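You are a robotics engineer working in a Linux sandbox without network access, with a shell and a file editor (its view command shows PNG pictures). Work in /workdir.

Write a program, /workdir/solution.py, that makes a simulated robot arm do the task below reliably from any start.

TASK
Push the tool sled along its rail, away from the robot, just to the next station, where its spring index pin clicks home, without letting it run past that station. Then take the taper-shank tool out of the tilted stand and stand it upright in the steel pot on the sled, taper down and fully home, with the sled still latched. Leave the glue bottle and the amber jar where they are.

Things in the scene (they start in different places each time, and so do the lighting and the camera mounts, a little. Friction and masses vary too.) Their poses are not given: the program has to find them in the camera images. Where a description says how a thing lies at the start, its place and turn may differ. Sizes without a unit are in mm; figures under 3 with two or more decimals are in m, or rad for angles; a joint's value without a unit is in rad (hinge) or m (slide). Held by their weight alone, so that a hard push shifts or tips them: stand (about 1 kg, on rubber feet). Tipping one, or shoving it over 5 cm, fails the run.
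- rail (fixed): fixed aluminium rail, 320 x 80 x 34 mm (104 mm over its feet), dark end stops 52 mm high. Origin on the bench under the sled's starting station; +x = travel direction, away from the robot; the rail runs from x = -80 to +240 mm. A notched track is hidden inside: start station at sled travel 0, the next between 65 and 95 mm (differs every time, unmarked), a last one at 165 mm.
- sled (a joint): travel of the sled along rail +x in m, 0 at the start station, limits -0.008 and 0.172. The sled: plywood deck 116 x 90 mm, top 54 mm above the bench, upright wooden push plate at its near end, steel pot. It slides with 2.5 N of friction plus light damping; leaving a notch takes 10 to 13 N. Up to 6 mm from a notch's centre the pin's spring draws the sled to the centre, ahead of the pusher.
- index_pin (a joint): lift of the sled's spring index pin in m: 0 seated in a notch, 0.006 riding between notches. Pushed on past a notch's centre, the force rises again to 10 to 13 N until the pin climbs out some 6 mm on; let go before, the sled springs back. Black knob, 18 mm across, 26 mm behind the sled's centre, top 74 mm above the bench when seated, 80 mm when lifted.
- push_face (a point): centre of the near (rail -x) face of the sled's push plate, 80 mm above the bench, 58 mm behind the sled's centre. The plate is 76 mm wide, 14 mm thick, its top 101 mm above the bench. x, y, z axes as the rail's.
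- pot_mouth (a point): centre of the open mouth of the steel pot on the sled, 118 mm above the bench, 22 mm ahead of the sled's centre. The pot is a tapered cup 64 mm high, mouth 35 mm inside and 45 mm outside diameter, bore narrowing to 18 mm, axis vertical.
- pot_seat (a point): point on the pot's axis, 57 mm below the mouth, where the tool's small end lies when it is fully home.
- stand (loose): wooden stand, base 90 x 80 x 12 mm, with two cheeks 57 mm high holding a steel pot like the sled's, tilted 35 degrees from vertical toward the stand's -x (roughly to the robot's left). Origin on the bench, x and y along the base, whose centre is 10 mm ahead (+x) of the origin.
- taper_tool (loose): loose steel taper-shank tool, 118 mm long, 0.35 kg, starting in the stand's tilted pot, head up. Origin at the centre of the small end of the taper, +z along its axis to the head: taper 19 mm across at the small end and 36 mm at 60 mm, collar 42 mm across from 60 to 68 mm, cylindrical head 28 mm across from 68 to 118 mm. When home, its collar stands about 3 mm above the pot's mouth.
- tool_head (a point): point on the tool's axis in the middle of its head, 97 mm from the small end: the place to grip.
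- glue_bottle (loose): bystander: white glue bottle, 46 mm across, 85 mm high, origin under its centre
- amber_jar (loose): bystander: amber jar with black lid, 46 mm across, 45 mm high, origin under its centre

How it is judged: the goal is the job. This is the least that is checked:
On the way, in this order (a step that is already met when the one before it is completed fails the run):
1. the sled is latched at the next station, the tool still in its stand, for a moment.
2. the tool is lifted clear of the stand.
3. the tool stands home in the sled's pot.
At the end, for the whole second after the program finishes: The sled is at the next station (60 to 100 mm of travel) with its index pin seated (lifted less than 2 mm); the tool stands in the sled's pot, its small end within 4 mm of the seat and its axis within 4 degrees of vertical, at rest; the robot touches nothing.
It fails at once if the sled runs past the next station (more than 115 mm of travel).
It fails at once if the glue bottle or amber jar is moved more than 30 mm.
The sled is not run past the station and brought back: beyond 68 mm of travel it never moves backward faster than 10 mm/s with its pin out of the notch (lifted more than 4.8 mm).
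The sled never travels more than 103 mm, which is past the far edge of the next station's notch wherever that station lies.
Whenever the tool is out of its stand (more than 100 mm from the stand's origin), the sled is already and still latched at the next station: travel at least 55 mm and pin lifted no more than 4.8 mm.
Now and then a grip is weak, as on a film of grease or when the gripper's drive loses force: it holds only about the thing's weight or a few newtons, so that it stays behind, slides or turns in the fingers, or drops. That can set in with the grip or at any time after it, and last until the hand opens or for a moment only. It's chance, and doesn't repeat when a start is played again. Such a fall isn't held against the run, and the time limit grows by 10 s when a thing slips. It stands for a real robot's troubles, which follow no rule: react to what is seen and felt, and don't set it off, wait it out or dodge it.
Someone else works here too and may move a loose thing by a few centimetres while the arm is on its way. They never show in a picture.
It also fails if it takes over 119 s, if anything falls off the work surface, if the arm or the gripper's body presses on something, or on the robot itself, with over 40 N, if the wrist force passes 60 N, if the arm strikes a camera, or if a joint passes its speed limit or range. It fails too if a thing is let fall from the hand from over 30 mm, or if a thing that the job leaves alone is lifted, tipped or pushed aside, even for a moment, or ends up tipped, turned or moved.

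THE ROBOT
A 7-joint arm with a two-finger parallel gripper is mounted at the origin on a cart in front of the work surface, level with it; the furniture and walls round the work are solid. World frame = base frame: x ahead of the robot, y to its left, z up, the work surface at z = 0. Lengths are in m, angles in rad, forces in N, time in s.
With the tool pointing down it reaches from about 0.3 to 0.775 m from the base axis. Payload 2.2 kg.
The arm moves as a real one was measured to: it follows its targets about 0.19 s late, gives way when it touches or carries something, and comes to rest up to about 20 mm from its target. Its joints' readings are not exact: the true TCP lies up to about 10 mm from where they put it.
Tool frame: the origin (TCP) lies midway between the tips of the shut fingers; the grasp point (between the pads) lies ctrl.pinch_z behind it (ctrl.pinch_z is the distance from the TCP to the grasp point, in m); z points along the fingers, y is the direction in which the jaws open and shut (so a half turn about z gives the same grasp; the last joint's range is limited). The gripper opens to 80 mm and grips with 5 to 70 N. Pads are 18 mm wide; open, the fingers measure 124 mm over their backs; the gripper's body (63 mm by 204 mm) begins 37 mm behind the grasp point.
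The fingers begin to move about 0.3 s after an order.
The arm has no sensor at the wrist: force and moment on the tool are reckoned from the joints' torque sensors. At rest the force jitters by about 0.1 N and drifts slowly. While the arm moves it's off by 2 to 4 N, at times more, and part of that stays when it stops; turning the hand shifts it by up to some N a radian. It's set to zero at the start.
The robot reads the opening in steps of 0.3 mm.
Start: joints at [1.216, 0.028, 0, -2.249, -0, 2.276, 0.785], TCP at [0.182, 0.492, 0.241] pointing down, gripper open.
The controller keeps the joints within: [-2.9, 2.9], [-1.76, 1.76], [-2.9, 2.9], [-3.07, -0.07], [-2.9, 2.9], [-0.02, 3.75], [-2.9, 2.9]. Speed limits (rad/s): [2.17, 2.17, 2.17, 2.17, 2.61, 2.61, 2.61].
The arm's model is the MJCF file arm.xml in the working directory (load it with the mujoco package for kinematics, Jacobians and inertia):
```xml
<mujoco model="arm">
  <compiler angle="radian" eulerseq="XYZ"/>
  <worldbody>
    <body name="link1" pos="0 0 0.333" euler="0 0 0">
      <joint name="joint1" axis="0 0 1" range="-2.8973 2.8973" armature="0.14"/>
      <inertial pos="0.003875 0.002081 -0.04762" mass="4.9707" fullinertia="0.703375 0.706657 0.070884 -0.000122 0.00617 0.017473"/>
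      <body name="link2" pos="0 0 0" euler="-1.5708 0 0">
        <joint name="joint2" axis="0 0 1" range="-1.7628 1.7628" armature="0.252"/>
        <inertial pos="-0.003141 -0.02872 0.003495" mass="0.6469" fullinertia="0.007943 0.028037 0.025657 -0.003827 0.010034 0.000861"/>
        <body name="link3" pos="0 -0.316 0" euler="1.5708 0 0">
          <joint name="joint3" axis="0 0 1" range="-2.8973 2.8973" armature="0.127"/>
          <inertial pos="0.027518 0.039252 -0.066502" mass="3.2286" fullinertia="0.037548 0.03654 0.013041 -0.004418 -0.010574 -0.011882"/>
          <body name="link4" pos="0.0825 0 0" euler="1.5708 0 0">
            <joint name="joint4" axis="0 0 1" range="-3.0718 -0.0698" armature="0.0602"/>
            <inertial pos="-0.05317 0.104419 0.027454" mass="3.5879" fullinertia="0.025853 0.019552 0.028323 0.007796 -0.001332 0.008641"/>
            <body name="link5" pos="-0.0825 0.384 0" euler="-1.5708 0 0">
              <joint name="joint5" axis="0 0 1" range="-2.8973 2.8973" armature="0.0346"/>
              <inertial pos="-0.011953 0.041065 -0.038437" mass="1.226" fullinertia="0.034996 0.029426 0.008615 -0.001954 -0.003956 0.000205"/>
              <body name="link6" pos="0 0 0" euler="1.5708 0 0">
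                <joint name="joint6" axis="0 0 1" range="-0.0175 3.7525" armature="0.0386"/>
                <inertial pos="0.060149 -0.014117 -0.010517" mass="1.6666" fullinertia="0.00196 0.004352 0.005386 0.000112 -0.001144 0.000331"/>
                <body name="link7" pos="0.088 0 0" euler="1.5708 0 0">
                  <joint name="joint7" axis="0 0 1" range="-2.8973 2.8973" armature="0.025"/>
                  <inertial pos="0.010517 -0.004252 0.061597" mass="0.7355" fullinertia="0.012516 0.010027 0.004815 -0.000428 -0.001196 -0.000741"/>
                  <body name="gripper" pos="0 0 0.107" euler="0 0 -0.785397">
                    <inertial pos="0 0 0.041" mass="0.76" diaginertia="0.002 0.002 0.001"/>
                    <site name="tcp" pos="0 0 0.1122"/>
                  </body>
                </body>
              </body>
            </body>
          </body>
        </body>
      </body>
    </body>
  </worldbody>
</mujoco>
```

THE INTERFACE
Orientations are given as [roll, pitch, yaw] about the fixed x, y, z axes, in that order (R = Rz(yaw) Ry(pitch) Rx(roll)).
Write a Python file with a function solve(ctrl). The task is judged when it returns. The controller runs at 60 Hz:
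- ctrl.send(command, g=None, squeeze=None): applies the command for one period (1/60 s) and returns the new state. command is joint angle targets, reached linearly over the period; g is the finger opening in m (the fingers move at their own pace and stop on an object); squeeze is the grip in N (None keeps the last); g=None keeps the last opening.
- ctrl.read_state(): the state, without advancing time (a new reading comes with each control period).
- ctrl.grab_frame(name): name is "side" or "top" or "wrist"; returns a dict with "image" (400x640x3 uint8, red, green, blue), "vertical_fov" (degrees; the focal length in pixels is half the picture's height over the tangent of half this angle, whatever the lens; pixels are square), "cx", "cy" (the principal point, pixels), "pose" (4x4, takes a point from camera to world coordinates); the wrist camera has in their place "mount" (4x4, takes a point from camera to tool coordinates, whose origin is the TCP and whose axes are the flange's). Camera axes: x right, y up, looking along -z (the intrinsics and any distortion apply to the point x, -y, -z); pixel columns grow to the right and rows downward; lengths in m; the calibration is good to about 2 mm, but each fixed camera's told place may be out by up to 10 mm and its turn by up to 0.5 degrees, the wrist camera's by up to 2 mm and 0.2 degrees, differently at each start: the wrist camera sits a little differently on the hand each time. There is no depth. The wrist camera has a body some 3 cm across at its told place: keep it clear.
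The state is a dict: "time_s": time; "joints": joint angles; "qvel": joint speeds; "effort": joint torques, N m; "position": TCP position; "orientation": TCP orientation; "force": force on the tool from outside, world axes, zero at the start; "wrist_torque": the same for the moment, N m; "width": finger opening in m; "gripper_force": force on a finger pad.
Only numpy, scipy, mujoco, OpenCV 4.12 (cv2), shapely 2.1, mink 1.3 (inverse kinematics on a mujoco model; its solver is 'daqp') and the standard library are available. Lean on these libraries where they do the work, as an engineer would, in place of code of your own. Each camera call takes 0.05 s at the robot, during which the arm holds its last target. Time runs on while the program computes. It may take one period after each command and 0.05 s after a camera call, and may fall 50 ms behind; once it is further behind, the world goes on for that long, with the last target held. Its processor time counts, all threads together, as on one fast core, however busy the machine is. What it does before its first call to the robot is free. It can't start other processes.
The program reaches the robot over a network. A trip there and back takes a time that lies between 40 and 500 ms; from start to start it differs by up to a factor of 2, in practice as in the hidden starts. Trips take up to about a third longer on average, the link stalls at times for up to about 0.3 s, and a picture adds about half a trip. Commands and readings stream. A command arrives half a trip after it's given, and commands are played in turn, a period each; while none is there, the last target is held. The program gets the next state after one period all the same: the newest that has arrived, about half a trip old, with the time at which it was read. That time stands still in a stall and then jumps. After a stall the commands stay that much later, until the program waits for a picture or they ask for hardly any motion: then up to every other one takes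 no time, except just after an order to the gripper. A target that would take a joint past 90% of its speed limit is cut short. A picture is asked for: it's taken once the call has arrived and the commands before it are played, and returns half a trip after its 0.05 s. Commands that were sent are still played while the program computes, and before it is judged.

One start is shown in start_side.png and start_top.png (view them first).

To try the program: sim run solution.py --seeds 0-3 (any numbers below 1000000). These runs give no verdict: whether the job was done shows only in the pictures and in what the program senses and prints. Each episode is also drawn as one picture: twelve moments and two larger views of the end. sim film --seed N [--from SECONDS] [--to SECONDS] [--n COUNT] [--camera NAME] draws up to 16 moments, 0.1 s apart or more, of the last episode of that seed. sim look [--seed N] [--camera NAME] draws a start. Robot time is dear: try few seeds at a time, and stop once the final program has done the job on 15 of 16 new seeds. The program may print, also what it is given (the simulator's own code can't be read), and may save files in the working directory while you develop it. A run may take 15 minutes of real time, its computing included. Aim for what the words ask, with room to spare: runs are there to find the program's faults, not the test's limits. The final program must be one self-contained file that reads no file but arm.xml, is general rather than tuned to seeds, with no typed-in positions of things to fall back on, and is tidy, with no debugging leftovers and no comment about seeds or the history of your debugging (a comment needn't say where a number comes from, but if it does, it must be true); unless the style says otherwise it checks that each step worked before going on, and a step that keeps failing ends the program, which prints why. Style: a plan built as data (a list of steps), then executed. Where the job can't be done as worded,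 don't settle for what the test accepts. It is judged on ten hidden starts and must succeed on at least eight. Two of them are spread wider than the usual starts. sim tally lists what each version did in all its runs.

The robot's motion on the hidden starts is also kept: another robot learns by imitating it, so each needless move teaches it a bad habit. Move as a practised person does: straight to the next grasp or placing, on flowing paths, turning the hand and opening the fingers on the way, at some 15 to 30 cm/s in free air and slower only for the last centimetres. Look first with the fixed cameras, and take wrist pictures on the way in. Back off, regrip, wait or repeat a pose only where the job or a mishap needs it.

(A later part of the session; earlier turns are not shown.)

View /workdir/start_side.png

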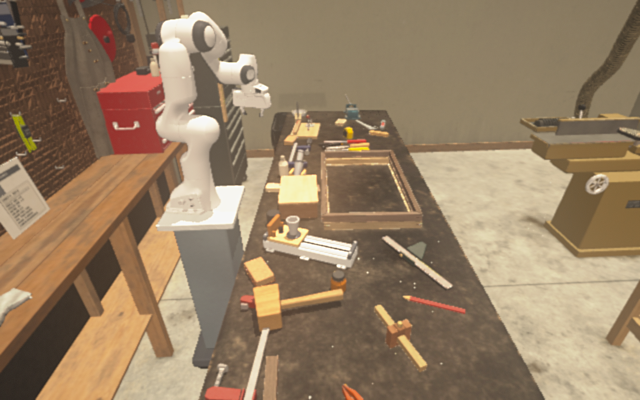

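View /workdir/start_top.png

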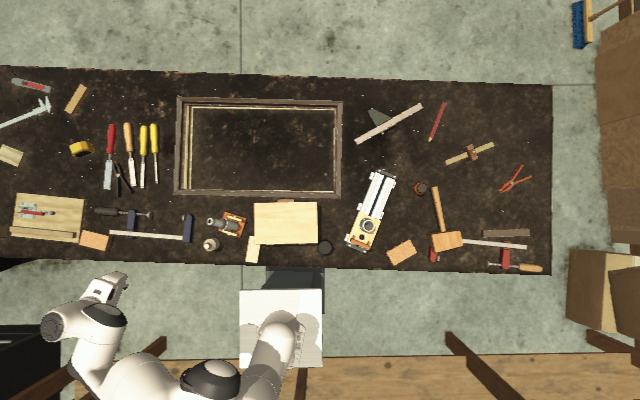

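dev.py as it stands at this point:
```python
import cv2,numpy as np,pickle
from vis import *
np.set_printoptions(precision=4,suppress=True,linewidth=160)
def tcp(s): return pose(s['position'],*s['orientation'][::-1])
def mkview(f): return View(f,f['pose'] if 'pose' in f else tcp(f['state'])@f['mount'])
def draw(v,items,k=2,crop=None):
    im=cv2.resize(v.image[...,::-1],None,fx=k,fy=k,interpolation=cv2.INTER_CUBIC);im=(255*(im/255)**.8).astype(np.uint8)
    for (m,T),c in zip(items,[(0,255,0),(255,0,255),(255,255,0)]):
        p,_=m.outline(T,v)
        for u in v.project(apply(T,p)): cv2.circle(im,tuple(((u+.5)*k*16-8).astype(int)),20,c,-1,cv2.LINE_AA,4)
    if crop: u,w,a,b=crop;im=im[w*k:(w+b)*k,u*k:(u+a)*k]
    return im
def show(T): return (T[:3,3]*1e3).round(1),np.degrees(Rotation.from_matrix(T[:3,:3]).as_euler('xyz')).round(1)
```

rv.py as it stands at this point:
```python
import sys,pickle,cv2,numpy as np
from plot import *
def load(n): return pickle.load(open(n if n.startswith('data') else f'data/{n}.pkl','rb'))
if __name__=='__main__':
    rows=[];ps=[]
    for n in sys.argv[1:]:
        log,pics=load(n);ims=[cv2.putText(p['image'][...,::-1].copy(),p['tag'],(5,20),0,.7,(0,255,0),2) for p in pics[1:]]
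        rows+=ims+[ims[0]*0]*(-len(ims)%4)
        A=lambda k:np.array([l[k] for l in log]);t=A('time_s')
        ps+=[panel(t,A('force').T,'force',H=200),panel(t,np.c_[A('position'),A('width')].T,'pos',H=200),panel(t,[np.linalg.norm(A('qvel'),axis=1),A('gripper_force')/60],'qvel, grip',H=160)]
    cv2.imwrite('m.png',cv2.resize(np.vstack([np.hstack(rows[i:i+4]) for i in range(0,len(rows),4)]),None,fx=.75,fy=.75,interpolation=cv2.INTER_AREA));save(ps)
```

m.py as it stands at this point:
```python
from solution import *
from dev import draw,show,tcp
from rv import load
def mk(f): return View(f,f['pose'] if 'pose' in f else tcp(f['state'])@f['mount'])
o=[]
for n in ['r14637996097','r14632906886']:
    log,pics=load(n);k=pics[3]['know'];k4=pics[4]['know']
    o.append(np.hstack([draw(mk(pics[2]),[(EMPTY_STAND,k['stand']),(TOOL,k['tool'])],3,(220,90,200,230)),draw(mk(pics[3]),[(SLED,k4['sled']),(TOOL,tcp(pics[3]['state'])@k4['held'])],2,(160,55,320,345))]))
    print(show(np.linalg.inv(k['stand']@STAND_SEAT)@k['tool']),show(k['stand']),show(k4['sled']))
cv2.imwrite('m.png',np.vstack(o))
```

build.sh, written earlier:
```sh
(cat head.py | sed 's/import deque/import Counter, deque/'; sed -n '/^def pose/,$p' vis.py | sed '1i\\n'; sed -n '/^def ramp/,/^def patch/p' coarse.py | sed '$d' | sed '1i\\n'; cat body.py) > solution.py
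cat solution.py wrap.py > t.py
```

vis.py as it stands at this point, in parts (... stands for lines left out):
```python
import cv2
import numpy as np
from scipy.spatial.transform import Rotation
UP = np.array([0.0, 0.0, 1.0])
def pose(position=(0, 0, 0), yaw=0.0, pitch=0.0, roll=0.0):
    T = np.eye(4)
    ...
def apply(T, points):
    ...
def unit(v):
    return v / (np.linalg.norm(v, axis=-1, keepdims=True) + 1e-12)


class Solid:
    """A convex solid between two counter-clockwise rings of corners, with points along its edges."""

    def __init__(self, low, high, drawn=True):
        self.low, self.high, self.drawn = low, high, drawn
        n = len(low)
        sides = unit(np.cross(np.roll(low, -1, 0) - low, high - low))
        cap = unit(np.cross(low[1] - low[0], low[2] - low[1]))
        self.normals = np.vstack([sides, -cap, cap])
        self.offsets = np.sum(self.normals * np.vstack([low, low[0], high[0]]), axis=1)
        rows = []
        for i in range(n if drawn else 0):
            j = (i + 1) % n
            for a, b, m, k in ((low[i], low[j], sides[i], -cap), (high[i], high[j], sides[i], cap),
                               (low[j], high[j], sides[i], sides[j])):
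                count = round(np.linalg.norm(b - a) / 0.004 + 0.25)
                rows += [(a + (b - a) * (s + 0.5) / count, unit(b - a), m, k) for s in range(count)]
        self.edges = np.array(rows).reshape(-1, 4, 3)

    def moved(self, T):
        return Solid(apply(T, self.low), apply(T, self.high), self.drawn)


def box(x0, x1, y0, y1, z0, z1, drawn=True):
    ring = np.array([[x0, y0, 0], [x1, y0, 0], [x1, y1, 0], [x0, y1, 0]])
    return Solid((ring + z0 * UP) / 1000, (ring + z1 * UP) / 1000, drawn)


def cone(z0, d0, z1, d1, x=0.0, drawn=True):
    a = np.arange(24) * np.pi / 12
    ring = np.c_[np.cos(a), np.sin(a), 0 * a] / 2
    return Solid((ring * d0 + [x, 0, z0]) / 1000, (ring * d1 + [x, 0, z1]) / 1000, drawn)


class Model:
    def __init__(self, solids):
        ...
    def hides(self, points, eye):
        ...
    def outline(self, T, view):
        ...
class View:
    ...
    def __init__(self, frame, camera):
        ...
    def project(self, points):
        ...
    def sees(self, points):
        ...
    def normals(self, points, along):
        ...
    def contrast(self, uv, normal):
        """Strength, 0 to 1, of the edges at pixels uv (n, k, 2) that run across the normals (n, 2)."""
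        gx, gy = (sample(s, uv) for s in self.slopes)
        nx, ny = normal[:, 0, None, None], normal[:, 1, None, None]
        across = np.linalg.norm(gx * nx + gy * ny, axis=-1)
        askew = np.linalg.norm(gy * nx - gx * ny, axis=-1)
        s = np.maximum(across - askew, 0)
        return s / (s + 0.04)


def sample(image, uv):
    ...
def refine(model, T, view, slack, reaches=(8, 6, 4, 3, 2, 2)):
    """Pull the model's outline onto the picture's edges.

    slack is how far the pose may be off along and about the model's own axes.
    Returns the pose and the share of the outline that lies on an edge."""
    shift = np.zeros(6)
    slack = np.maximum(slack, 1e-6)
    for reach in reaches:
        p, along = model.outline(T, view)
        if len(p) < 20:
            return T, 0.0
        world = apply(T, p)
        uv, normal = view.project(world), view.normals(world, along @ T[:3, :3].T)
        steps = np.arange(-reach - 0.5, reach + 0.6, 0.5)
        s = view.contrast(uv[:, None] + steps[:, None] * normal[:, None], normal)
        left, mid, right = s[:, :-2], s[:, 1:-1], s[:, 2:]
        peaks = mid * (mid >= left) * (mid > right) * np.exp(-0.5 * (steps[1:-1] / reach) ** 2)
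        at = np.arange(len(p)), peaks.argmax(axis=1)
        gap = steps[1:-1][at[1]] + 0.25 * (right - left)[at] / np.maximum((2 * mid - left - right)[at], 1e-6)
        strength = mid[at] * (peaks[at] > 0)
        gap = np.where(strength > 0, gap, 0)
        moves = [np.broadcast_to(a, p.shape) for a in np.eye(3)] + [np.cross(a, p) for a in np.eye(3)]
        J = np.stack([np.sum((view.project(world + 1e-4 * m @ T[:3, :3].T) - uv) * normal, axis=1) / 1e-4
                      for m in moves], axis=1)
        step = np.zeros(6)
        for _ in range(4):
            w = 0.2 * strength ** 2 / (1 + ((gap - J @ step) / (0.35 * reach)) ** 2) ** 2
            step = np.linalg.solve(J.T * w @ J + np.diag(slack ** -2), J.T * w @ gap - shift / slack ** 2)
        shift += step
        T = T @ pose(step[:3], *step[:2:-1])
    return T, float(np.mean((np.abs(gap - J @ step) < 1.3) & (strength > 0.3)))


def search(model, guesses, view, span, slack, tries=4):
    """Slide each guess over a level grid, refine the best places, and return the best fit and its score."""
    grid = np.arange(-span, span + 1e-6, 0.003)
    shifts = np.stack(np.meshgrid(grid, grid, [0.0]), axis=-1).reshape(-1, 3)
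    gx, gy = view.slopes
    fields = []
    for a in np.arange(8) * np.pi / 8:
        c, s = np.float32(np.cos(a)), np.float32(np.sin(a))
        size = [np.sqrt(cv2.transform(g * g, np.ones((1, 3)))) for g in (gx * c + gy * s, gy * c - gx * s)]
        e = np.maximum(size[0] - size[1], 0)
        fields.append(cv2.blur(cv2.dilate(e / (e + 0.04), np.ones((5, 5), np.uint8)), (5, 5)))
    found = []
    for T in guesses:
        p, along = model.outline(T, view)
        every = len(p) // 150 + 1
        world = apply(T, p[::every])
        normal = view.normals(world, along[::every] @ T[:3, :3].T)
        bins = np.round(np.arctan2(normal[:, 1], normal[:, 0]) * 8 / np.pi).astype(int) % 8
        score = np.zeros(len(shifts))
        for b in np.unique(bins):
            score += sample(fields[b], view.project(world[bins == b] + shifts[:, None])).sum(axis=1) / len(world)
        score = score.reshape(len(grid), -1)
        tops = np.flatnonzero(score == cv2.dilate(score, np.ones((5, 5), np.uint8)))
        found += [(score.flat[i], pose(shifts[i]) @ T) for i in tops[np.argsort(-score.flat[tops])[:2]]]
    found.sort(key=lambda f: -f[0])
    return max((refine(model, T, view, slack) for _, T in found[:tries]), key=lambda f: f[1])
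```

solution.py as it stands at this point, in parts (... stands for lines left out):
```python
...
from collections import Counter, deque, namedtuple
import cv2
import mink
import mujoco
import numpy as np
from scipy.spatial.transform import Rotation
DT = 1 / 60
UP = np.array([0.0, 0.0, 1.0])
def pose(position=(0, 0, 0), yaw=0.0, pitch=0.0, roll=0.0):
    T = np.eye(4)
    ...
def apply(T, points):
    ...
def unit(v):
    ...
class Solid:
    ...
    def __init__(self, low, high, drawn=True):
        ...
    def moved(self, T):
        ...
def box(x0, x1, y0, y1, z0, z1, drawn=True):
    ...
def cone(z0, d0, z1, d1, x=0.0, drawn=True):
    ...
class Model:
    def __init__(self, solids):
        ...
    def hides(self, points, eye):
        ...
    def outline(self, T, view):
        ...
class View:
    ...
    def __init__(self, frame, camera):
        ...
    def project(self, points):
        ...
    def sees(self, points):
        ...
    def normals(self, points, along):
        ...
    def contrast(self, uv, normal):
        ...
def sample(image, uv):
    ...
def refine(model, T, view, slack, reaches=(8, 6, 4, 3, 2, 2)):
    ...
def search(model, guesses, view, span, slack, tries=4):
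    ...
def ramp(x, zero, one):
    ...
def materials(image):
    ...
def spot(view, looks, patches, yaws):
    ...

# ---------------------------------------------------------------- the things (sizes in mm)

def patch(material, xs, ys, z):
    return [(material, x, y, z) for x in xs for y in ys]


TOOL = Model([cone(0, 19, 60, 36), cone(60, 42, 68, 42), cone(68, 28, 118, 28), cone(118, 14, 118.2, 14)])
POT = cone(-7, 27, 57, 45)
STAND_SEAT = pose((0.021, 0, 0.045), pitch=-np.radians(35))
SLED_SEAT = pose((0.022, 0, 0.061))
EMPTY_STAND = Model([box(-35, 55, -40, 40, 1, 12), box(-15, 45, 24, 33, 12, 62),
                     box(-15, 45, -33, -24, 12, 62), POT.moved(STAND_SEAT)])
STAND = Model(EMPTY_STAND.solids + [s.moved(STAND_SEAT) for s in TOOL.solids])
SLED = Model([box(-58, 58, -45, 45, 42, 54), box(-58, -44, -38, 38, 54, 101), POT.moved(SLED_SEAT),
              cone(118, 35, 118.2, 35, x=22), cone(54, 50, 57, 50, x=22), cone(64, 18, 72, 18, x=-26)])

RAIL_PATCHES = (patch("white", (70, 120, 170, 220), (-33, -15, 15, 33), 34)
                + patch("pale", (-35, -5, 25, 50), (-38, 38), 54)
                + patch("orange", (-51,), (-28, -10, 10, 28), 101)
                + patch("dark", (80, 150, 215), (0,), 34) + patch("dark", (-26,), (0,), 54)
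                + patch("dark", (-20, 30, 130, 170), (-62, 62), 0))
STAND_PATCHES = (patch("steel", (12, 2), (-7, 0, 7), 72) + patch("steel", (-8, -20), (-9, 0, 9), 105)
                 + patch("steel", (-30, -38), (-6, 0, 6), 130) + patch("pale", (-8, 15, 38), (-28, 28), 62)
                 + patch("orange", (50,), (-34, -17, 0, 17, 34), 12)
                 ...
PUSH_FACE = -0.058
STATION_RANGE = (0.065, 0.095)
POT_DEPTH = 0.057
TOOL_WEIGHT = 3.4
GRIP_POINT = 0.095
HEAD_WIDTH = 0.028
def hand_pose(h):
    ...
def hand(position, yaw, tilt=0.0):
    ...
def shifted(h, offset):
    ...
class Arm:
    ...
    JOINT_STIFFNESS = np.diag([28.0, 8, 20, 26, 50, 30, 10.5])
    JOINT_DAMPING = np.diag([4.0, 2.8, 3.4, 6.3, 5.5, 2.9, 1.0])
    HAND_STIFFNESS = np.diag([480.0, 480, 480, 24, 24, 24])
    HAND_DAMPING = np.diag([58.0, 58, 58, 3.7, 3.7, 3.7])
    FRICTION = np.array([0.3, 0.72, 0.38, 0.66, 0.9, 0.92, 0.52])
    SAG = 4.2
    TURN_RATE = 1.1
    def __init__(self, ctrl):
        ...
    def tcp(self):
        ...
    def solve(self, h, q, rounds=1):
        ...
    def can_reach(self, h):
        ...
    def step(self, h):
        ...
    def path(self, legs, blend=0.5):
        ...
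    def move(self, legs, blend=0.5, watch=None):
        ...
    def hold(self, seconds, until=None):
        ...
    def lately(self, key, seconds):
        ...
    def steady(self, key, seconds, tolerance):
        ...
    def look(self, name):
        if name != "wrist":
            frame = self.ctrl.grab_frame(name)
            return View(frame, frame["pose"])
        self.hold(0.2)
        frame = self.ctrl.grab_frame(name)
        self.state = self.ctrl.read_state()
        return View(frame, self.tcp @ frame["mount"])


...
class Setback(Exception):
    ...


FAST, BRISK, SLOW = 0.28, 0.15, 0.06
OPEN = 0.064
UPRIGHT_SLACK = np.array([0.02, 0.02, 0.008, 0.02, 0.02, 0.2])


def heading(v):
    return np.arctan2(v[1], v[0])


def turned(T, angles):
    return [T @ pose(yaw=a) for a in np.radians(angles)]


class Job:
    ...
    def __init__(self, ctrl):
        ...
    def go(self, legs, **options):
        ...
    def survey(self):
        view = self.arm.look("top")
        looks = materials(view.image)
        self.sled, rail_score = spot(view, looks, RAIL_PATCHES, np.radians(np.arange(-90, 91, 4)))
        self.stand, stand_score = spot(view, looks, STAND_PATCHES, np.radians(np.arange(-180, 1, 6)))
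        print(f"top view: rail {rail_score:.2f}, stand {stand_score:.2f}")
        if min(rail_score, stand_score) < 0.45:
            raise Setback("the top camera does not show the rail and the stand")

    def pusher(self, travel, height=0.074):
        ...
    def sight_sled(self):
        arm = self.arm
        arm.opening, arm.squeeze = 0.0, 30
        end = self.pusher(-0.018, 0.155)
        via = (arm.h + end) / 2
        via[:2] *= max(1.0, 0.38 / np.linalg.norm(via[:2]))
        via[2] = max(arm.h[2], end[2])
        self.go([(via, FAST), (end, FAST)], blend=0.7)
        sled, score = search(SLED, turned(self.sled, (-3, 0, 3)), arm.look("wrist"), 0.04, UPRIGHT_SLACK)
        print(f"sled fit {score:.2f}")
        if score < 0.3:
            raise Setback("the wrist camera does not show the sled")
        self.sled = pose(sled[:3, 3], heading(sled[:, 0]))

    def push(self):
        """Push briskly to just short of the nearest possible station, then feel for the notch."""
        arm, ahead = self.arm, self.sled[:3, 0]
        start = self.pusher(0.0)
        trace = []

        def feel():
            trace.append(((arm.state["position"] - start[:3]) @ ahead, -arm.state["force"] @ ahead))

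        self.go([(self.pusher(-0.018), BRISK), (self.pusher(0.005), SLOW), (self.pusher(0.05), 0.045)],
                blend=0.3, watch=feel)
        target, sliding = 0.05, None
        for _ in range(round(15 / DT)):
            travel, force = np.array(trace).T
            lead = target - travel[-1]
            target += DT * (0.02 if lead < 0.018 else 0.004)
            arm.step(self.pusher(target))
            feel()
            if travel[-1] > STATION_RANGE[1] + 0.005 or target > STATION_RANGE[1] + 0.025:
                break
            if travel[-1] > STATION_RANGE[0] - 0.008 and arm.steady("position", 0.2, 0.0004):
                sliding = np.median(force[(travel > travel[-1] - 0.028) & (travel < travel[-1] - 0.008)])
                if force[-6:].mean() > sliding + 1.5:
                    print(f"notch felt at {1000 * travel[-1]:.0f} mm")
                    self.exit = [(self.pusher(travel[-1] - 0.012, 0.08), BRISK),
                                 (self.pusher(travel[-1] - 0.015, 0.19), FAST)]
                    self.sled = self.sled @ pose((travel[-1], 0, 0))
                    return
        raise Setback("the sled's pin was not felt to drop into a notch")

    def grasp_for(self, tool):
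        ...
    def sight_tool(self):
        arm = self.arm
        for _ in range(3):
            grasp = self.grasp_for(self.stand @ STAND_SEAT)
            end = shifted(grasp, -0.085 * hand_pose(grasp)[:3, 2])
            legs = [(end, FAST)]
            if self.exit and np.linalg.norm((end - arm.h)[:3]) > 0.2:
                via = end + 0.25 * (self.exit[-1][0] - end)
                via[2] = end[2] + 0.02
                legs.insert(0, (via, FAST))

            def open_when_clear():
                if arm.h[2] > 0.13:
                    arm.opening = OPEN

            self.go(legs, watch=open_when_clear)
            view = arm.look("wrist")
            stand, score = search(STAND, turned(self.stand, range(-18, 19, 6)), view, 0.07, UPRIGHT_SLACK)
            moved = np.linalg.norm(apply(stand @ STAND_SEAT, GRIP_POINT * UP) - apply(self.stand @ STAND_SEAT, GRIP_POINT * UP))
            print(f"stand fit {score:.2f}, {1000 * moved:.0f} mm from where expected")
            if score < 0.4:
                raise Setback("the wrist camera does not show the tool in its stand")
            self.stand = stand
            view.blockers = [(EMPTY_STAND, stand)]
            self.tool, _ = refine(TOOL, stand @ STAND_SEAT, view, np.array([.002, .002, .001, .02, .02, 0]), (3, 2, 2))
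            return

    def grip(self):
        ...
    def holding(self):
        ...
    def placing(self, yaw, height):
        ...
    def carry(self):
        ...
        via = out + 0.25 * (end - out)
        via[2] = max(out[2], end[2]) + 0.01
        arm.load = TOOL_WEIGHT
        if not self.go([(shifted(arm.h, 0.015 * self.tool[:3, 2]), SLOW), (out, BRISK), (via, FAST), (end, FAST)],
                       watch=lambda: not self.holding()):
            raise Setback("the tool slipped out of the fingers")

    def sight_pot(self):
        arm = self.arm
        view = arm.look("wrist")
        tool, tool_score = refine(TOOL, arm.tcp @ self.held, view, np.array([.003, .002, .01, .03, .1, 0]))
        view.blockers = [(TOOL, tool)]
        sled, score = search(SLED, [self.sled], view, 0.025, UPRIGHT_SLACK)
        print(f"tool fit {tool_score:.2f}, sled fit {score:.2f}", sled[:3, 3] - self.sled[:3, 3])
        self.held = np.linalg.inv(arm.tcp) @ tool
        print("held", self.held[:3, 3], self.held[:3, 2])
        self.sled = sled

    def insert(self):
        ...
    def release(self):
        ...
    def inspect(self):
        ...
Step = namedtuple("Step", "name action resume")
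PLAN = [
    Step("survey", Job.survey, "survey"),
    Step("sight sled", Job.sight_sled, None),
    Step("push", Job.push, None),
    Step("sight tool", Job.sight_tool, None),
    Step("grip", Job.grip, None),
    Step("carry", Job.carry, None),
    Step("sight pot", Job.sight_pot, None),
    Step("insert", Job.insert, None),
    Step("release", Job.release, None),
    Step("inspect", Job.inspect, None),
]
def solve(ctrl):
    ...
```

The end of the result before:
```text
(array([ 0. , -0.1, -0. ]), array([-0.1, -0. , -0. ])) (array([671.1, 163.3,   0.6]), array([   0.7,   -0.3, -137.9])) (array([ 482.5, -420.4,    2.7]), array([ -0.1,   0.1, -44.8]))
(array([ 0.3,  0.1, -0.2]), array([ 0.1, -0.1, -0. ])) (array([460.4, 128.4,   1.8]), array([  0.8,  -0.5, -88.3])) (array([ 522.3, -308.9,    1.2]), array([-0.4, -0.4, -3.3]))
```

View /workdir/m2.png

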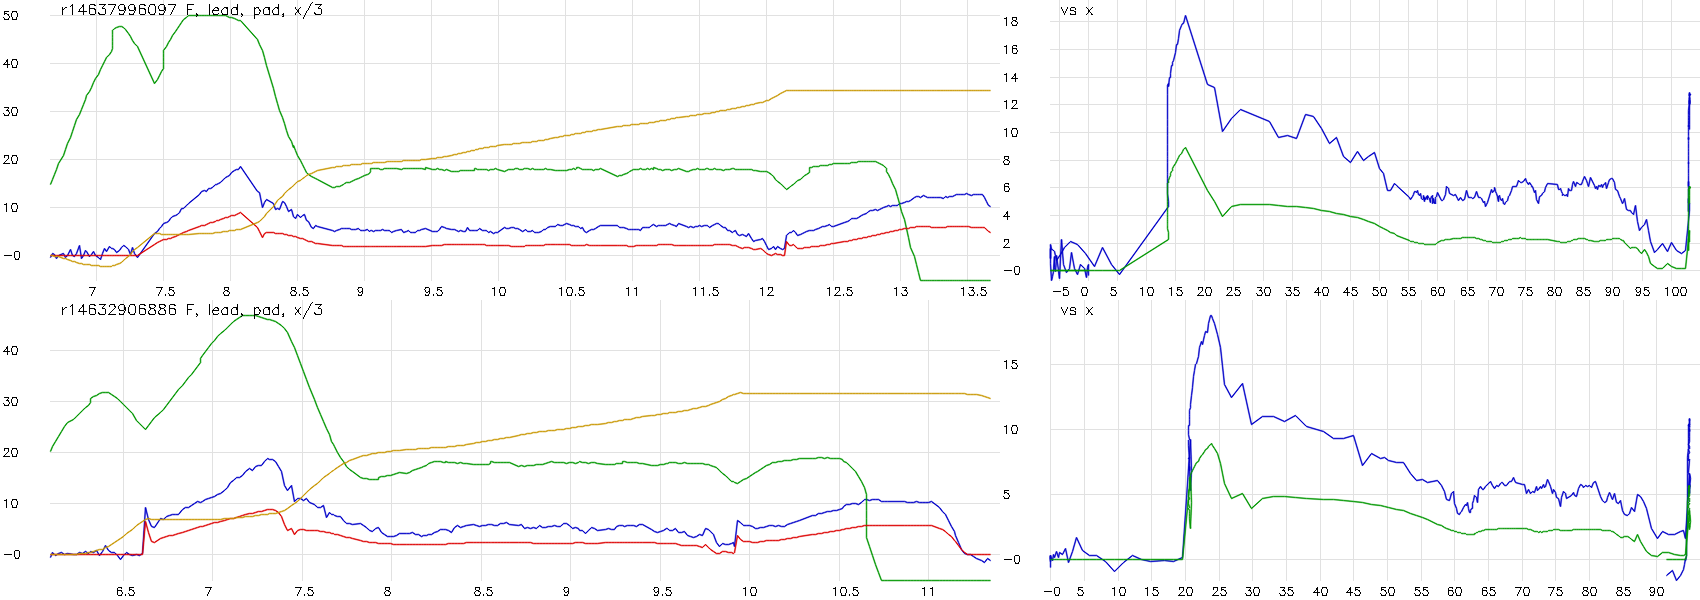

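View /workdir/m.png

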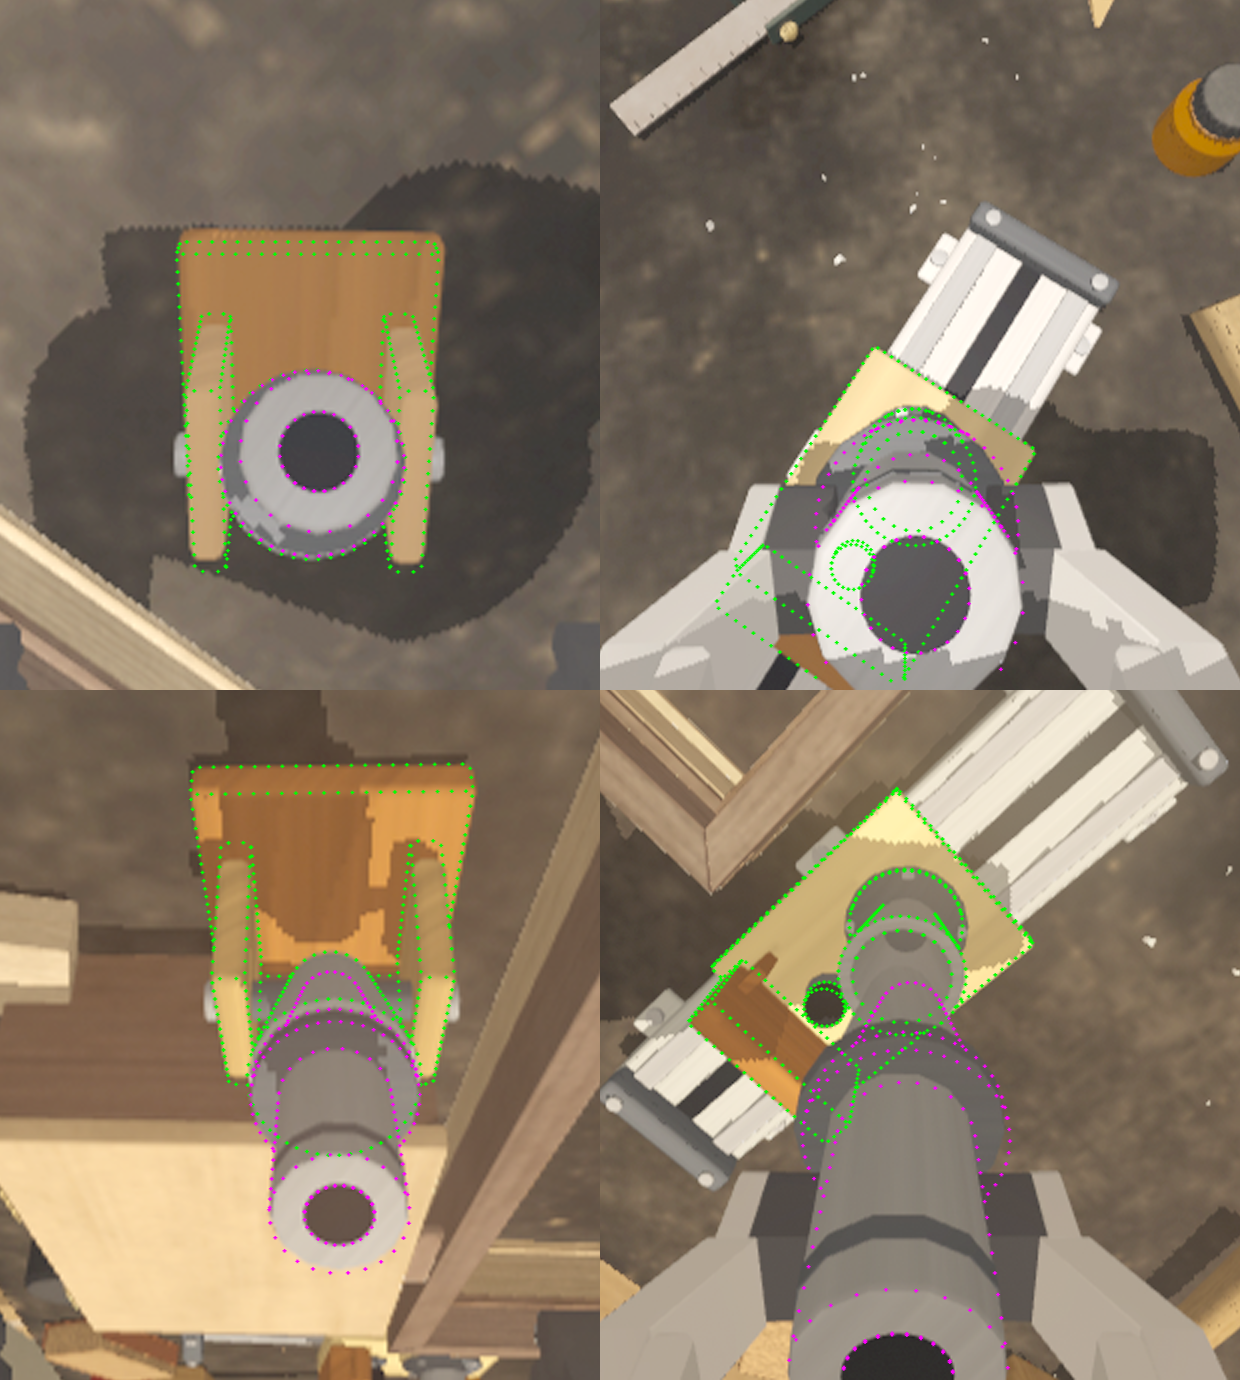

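```bash
cd /workdir; export OMP_NUM_THREADS=1; cat > dims.py <<'E'
from solution import *
from dev import draw,show,tcp
from rv import load
from multiprocessing import Pool
def mk(f): return View(f,f['pose'] if 'pose' in f else tcp(f['state'])@f['mount'])
D=[]
log,pics=load('ex')
for i in (9,10,11): D.append((mk(pics[i]),pose((.6235,.052,.001),np.radians(-104))))
for n in ['r14637996097','r14632906886']:
    log,pics=load(n);D.append((mk(pics[2]),pics[3]['know']['stand']))
P=dict(sx=21,sz=45,c0=-13,c1=43,ci=24,co=33,ch=62,b0=1,b1=12,r0=103,r1=107,pb=27,pz=-7,k=.983,cb=12)
def mod(p):
    S=pose((p['sx']/1e3,0,p['sz']/1e3),pitch=-np.radians(35));k=p['k']
    t=[cone(0,19*k,60,36*k),cone(60,42*k,68,42*k),cone(68,28*k,118,28*k),cone(118,14,118.2,14),cone(p['r0'],28.2*k,p['r1'],28.2*k),cone(p['pz'],p['pb'],57,45*k)]
    return Model([box(-35,55,-40,40,p['b0'],p['b1']),box(p['c0'],p['c1'],p['ci'],p['co'],p['cb'],p['ch']),box(p['c0'],p['c1'],-p['co'],-p['ci'],p['cb'],p['ch'])]+[s.moved(S) for s in t])
SL=np.array([.02,.02,.01,.03,.03,.2])
def cost(p):
    M=mod(p);c=0
    for v,T in D:
        T,s=refine(M,T,v,SL,(5,4,3,2));q,al=M.outline(T,v);w=apply(T,q);c+=v.contrast(v.project(w)[:,None],v.normals(w,al@T[:3,:3].T)).mean()
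    return c/len(D)
if __name__=='__main__':
  with Pool(4) as pool:
    for rnd in range(3):
        for k in P:
            c=[dict(P,**{k:P[k]+d*(.005 if k=='k' else 1)*(1 if rnd<2 else .5)}) for d in (-4,-3,-2,-1,0,1,2,3,4)];r=pool.map(cost,c);P=c[int(np.argmax(r))]
        print(P,max(r));M=mod(P);D=[(v,refine(M,T,v,SL)[0]) for v,T in D]
  for v,T in D: print(show(T))
  cv2.imwrite('m.png',np.hstack([draw(v,[(M,T)],3,(int(v.project(T[:3,3])[0])-65,80,130,250)) for v,T in D]))
E
python dims.py
```

View /workdir/m.png

```text
{'sx': 23, 'sz': 44, 'c0': -9, 'c1': 42, 'ci': 24, 'co': 33, 'ch': 61, 'b0': 2, 'b1': 13, 'r0': 106, 'r1': 105, 'pb': 26, 'pz': -8, 'k': 0.983, 'cb': 16} 0.6942439506067537
{'sx': 23, 'sz': 44, 'c0': -9, 'c1': 44, 'ci': 24, 'co': 33, 'ch': 60, 'b0': 2, 'b1': 12, 'r0': 110, 'r1': 105, 'pb': 26, 'pz': -9, 'k': 0.973, 'cb': 16} 0.6999160067460974
{'sx': 24.0, 'sz': 44.0, 'c0': -9.0, 'c1': 44.0, 'ci': 24.0, 'co': 33.0, 'ch': 60.0, 'b0': 3.5, 'b1': 12.0, 'r0': 110.5, 'r1': 105.0, 'pb': 26.0, 'pz': -9.0, 'k': 0.973, 'cb': 16.0} 0.7040841086407051
(array([624.5,  55.6,   6.1]), array([   0.8,   -0.3, -105. ]))
(array([626.6,  56.6,   5.2]), array([   1.4,   -1.1, -104.8]))
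(array([626. ,  56.9,   4.8]), array([   1.3,   -1.4, -104.6]))
(array([676.5, 167.2,   6.3]), array([   1.4,   -0. , -138.5]))
(array([460.6, 133. ,   4.3]), array([  1.1,  -1.1, -88.6]))
```

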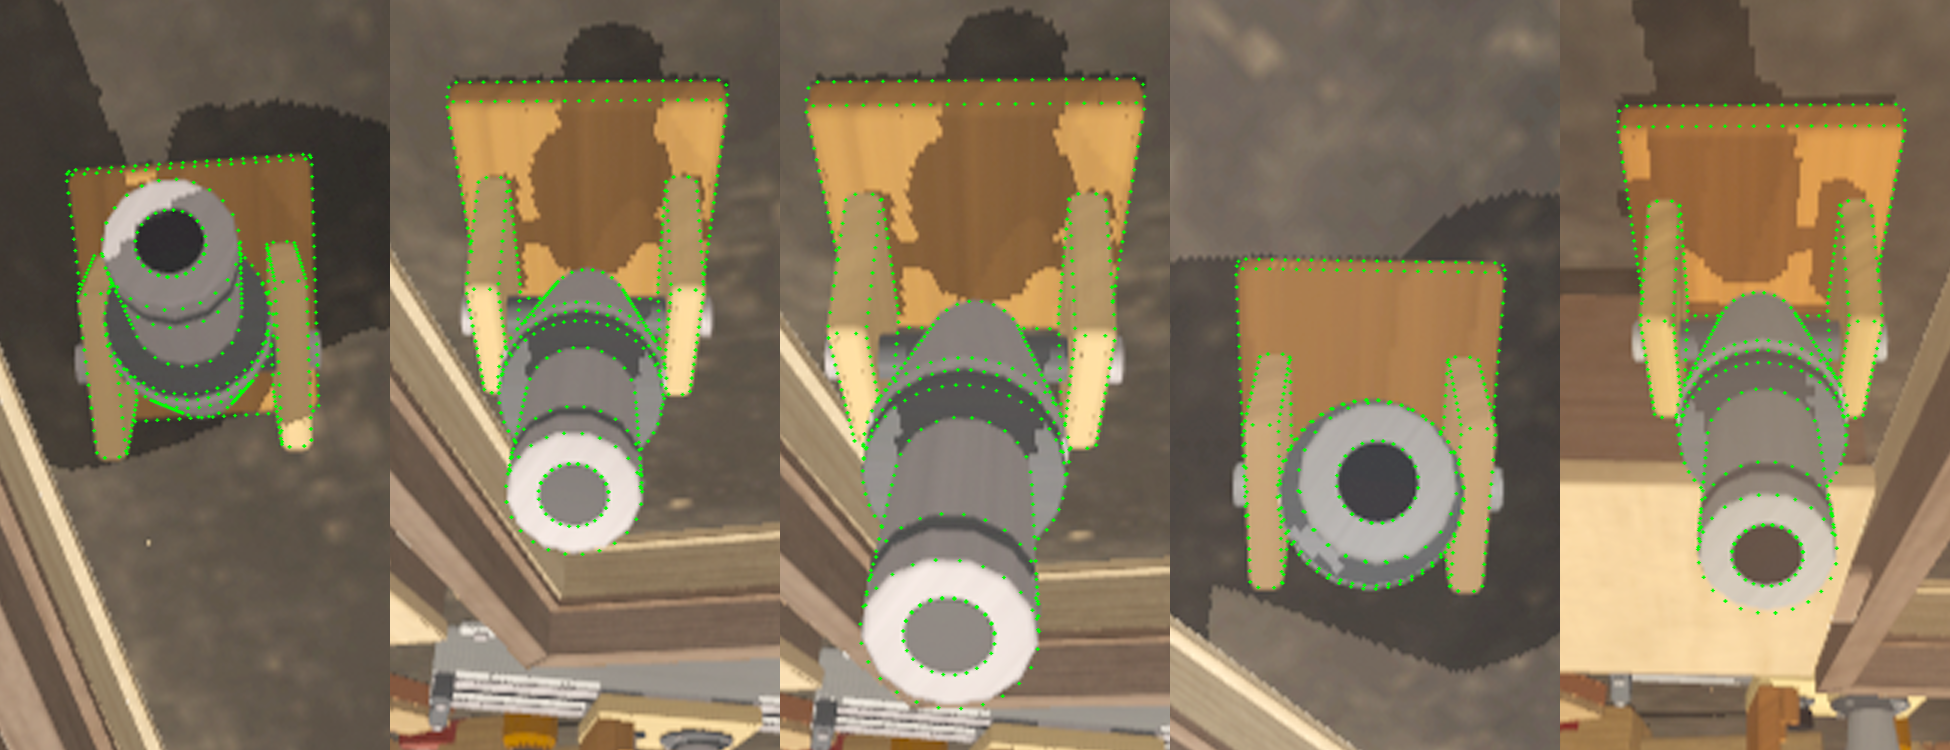

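```bash
cd /workdir; python - <<'E'
s=open('vis.py').read()
s=s.replace("ring = np.c_[np.cos(a), np.sin(a), 0 * a] / 2","ring = np.c_[np.cos(a), np.sin(a), 0 * a] * 0.49  # the round things are faceted, so they look a little slim")
s=s.replace("def __init__(self, low, high, drawn=True):\n        self.low, self.high, self.drawn = low, high, drawn","def __init__(self, low, high):\n        self.low, self.high = low, high").replace("range(n if drawn else 0)","range(n)").replace(", self.drawn)",")").replace(", drawn=True","").replace(", drawn)",")")
s=s.replace("""        step = np.zeros(6)
        for _""","""        blur = np.maximum(1.0, 4e-4 * view.focal / np.linalg.norm(world - view.eye, axis=1))
        step = np.zeros(6)
        for _""").replace("(0.35 * reach)","(0.35 * reach * blur)").replace("< 1.3) &","< 1.3 * blur) &")
s=s.replace('''def search(model, guesses, view, span, slack, tries=4):
    """Slide each guess over a level grid, refine the best places, and return the best fit and its score."""
    grid = np.arange(-span, span + 1e-6, 0.003)
    shifts = np.stack(np.meshgrid(grid, grid, [0.0]), axis=-1).reshape(-1, 3)
''','''def grid(span, pitch=0.003, axes=np.eye(3)[:2]):
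    """A square grid of shifts along two axes, level by default."""
    steps = np.arange(-span, span + 1e-6, pitch)
    return np.stack(np.meshgrid(steps, steps), axis=-1) @ axes


def search(model, guesses, shifts, view, slack, tries=5):
    """Slide each guess over a grid of shifts, refine the best places, and return the best fit and its score."""
    side, shifts = len(shifts), shifts.reshape(-1, 3)
''').replace("score.reshape(len(grid), -1)","score.reshape(side, -1)").replace("""        every = len(p) // 150 + 1
""","""        if len(p) < 20:
            continue
        every = len(p) // 120 + 1
""").replace("    return max((refine(model, T, view, slack) for _, T in found[:tries]), key=lambda f: f[1])","    fits = [refine(model, T, view, slack) for _, T in found[:tries]]\n    return max(fits, key=lambda f: f[1], default=(guesses[0], 0.0))")
open('vis.py','w').write(s)
s=open('body.py').read()
a=s.index("TOOL = Model");b=s.index("STAND = Model(EMPTY")
s=s[:a]+'''TOOL = Model([cone(0, 19, 60, 36), cone(60, 42, 68, 42), cone(68, 28, 118, 28),
              cone(105, 28.2, 108.5, 28.2), cone(118, 14.2, 118.2, 14.2)])
POT = cone(-8, 26, 57, 45)
STAND_SEAT = pose((0.024, 0, 0.047), pitch=-np.radians(35))
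SLED_SEAT = pose((0.022, 0, 0.061))
EMPTY_STAND = Model([box(-35, 55, -40, 40, 6, 15), box(-9, 44, 24, 33, 19, 63),
                     box(-9, 44, -33, -24, 19, 63), POT.moved(STAND_SEAT)])
'''+s[b:]
s=s.replace('''arm.look("wrist"), 0.04, UPRIGHT''','''grid(0.045), arm.look("wrist"), UPRIGHT''').replace("view, 0.07, UP","grid(0.075), view, UP").replace("view, 0.025, UP","grid(0.024), view, UP")
a=s.index("        self.go([(self.pusher(-0.018), BRISK)");b=s.index('        raise Setback("the sled\'s pin')
s=s[:a]+'''        target, click = STATION_RANGE[0] - 0.007, -1.0
        self.go([(self.pusher(-0.018), BRISK), (self.pusher(0.0), SLOW), (self.pusher(target), 0.045)],
                blend=0.3, watch=feel)
        while target < STATION_RANGE[1] + 0.018:
            travel, force = np.array(trace).T
            now, drag = travel[-1], force[-6:].mean()
            if now > STATION_RANGE[0] - 0.012:
                sliding = np.median(force[travel < now - 0.007][-90:])
                if drag < sliding - 2.2 and now > click + 0.009:
                    click = now
                if drag > sliding + 1.2 and now > STATION_RANGE[0] - 0.006 and arm.steady("position", 0.2, 0.0004):
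                    print(f"notch felt at {1000 * now:.0f} mm", click)
                    self.exit = [(self.pusher(now - 0.012, 0.08), BRISK), (self.pusher(now - 0.015, 0.19), FAST)]
                    self.sled = self.sled @ pose((now, 0, 0))
                    return
            if now > STATION_RANGE[1] + 0.004:
                break
            # The arm is a spring: a target kept this close ahead of it cannot force the pin out.
            if now > click + 0.009 and target - now < 0.015:
                target += 0.02 * DT
            elif target - now < 0.02:
                target += 0.003 * DT
            elif arm.steady("position", 0.5, 0.0004):
                break
            arm.step(self.pusher(target))
            feel()
'''+s[b:]
s=s.replace('''        tool, tool_score = refine(TOOL, arm.tcp @ self.held, view, np.array([.003, .002, .01, .03, .1, 0]))
''','''        tool, tool_score = self.tool_in_hand(view)
''').replace('''    def sight_pot(self):''','''    def tool_in_hand(self, view):
        """Fit the held tool, which may have slid or turned between the pads."""
        pads = self.arm.tcp @ pose(-self.pinch * UP)
        expected = np.linalg.inv(pads) @ self.arm.tcp @ self.held
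        guesses = [pads @ pose(pitch=a) @ expected for a in np.radians(np.arange(-40, 41, 5))]
        return search(TOOL, guesses, grid(0.024, 0.0015, pads[:3, [0, 2]].T), view, LOOSE_SLACK)

    def sight_pot(self):''').replace("\n\n\ndef heading","\nLOOSE_SLACK = np.array([0.004, 0.004, 0.006, 0.06, 0.06, 0])\n\n\ndef heading")
open('body.py','w').write(s)
E
sh build.sh; cat > m.py <<'E'
from solution import *
from dev import draw,show,tcp
from rv import load
import time,types
def mk(f): return View(f,f['pose'] if 'pose' in f else tcp(f['state'])@f['mount'])
o=[]
for n in ['r14637996097','r14632906886']:
    log,pics=load(n);k=pics[3]['know'];v=mk(pics[3])
    for dz,dp in ((0,0),(.015,.3),(-.018,-.4)):
        j=types.SimpleNamespace(arm=types.SimpleNamespace(tcp=tcp(pics[3]['state'])),pinch=.0088,held=pose((0,0,dz),pitch=dp)@k['held'])
        t=time.time();T,s=Job.tool_in_hand(j,v);H=np.linalg.inv(j.arm.tcp)@T;print(s,H[:3,3],H[:3,2],time.time()-t)
    o.append(draw(v,[(TOOL,T)],3,(200,150,240,250)))
cv2.imwrite('m.png',np.hstack(o))
E
python m.py
```

View /workdir/m.png

```text
0.7777777777777778 [-0.0617  0.0028  0.0613] [ 0.6211 -0.0141 -0.7836] 0.1251661777496338
0.8904109589041096 [-0.0496 -0.0006  0.0685] [ 0.5258  0.0141 -0.8505] 0.13450241088867188
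0.42452830188679247 [-0.0365  0.0043  0.0444] [ 0.5799 -0.0149 -0.8145] 0.13335180282592773
0.3024390243902439 [0.0147 0.0007 0.093 ] [-0.2482 -0.0172 -0.9686] 0.12884998321533203
0.25118483412322273 [0.0164 0.0005 0.0942] [-0.2839 -0.0158 -0.9587] 0.14690732955932617
0.3287671232876712 [0.024  0.0019 0.0638] [-0.1029 -0.0111 -0.9946] 0.12346744537353516
```

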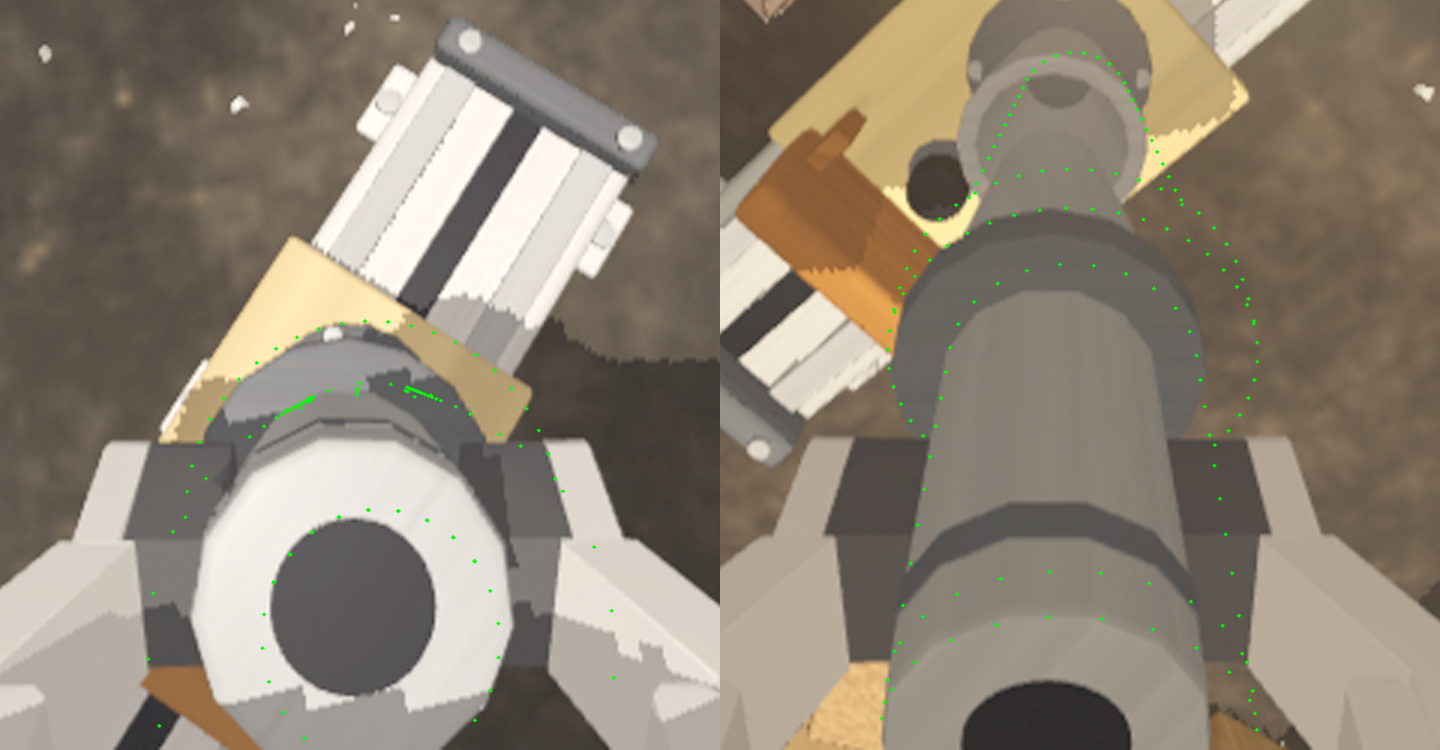

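```bash
cd /workdir; python - <<'E'
s=open('vis.py').read()
s=s.replace("s / (s + 0.04)","s / (s + FAINT_EDGE)").replace("e / (e + 0.04)","e / (e + FAINT_EDGE)").replace("(strength > 0.3)","(strength > 0.35)")
s=s.replace("def pose(","FAINT_EDGE = 0.02\ndef pose(",1)
open('vis.py','w').write(s)
s=open('head.py').read()+"FAINT_EDGE = 0.02\n";open('head.py','w').write(s)
s=open('body.py').read()
s=s.replace('''        return View(frame, self.tcp @ frame["mount"])
''','''        view = View(frame, self.tcp @ frame["mount"])
        view.blockers = [(FINGER, self.tcp @ pose(yaw=a) @ pose((0, self.state["width"] / 2, 0))) for a in (0, np.pi)]
        return view
''').replace("view.blockers = [(EMPTY","view.blockers += [(EMPTY").replace("view.blockers = [(TOOL","view.blockers += [(TOOL")
s=s.replace("\nRAIL_PATCHES","FINGER = Model([box(-10, 10, 2, 14, -18, 1), box(-12, 12, 3, 26, -46, -18)])\n\nRAIL_PATCHES",1)
a=s.index("        guesses = [pads @");b=s.index("    def sight_pot")
s=s[:a]+'''        expected[1, 3] = 0
        sideways = [pads @ pose((0, y, 0)) for y in (-0.0016, 0, 0.0016)]
        plane = pads[:3, [0, 2]].T
        firm = search(TOOL, [T @ expected for T in sideways], grid(0.003, 0.001, plane), view, LOOSE_SLACK)
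        if firm[1] > 0.75:
            return firm
        guesses = [T @ pose(pitch=a) @ expected for T in sideways for a in np.radians(np.arange(-40, 41, 5))]
        slipped = search(TOOL, guesses, grid(0.024, 0.0015, plane), view, LOOSE_SLACK, tries=10)
        return slipped if slipped[1] > firm[1] + 0.06 else firm

'''+s[b:]
open('body.py','w').write(s)
E
sh build.sh; cat > ut.py <<'E'
from solution import *
from dev import draw,show,tcp
from rv import load
import time,types
def mk(f):
    v=View(f,f['pose'] if 'pose' in f else tcp(f['state'])@f['mount'])
    if 'mount' in f: v.blockers=[(FINGER,tcp(f['state'])@pose(yaw=a)@pose((0,f['state']['width']/2,0))) for a in (0,np.pi)]
    return v
E
cat > ih.py <<'E'
from ut import *
import sys
o=[]
for n in sys.argv[1:]:
  log,pics=load(n)
  for p in pics:
    if p['tag']!='sight pot': continue
    k=p['know'];v=mk(p);print(n,k['held'][:3,3],k['held'][:3,2])
    for dz,dp in ((.012,.3),(-.018,-.4),(-.01,0),(0,0)):
        j=types.SimpleNamespace(arm=types.SimpleNamespace(tcp=tcp(p['state'])),pinch=.0088,held=pose((0,0,-.0088),pitch=dp)@pose((0,0,dz+.0088))@k['held'])
        t=time.time();T,s=Job.tool_in_hand(j,v);H=np.linalg.inv(j.arm.tcp)@T;print('   %.2f'%s,H[:3,3],H[:3,2],round(time.time()-t,2))
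    o.append(draw(v,[(TOOL,T)],2,(200,150,240,250)))
o+=[o[0]*0]*(-len(o)%4)
cv2.imwrite('m.png',np.vstack([np.hstack(o[i:i+4]) for i in range(0,len(o),4)]))
E
python ih.py r14637996097 r14632906886
```

View /workdir/m.png

```text
r14637996097 [-0.053   0.0032  0.0682] [ 0.5335  0.0011 -0.8458]
   0.96 [-0.0493 -0.0007  0.0679] [ 0.5268  0.0156 -0.8498] 0.44
   0.83 [-0.0835  0.0002  0.0339] [ 0.8248  0.0068 -0.5654] 0.05
   0.77 [-0.0523  0.0032  0.0661] [ 0.5513 -0.0176 -0.8341] 0.06
   0.95 [-0.0496 -0.0009  0.0675] [ 0.5306  0.0174 -0.8475] 0.05
r14632906886 [-0.0029  0.0013  0.083 ] [ 0.0041 -0.0021 -1.    ]
   0.87 [ 0.0033 -0.0027  0.079 ] [ 0.016   0.0135 -0.9998] 0.45
   0.85 [ 0.0034 -0.0027  0.079 ] [ 0.0159  0.0137 -0.9998] 0.39
   0.85 [ 0.0036 -0.0027  0.0794] [ 0.0098  0.0136 -0.9999] 0.39
   0.87 [ 0.0035 -0.0027  0.0794] [ 0.0107  0.0137 -0.9998] 0.05
```

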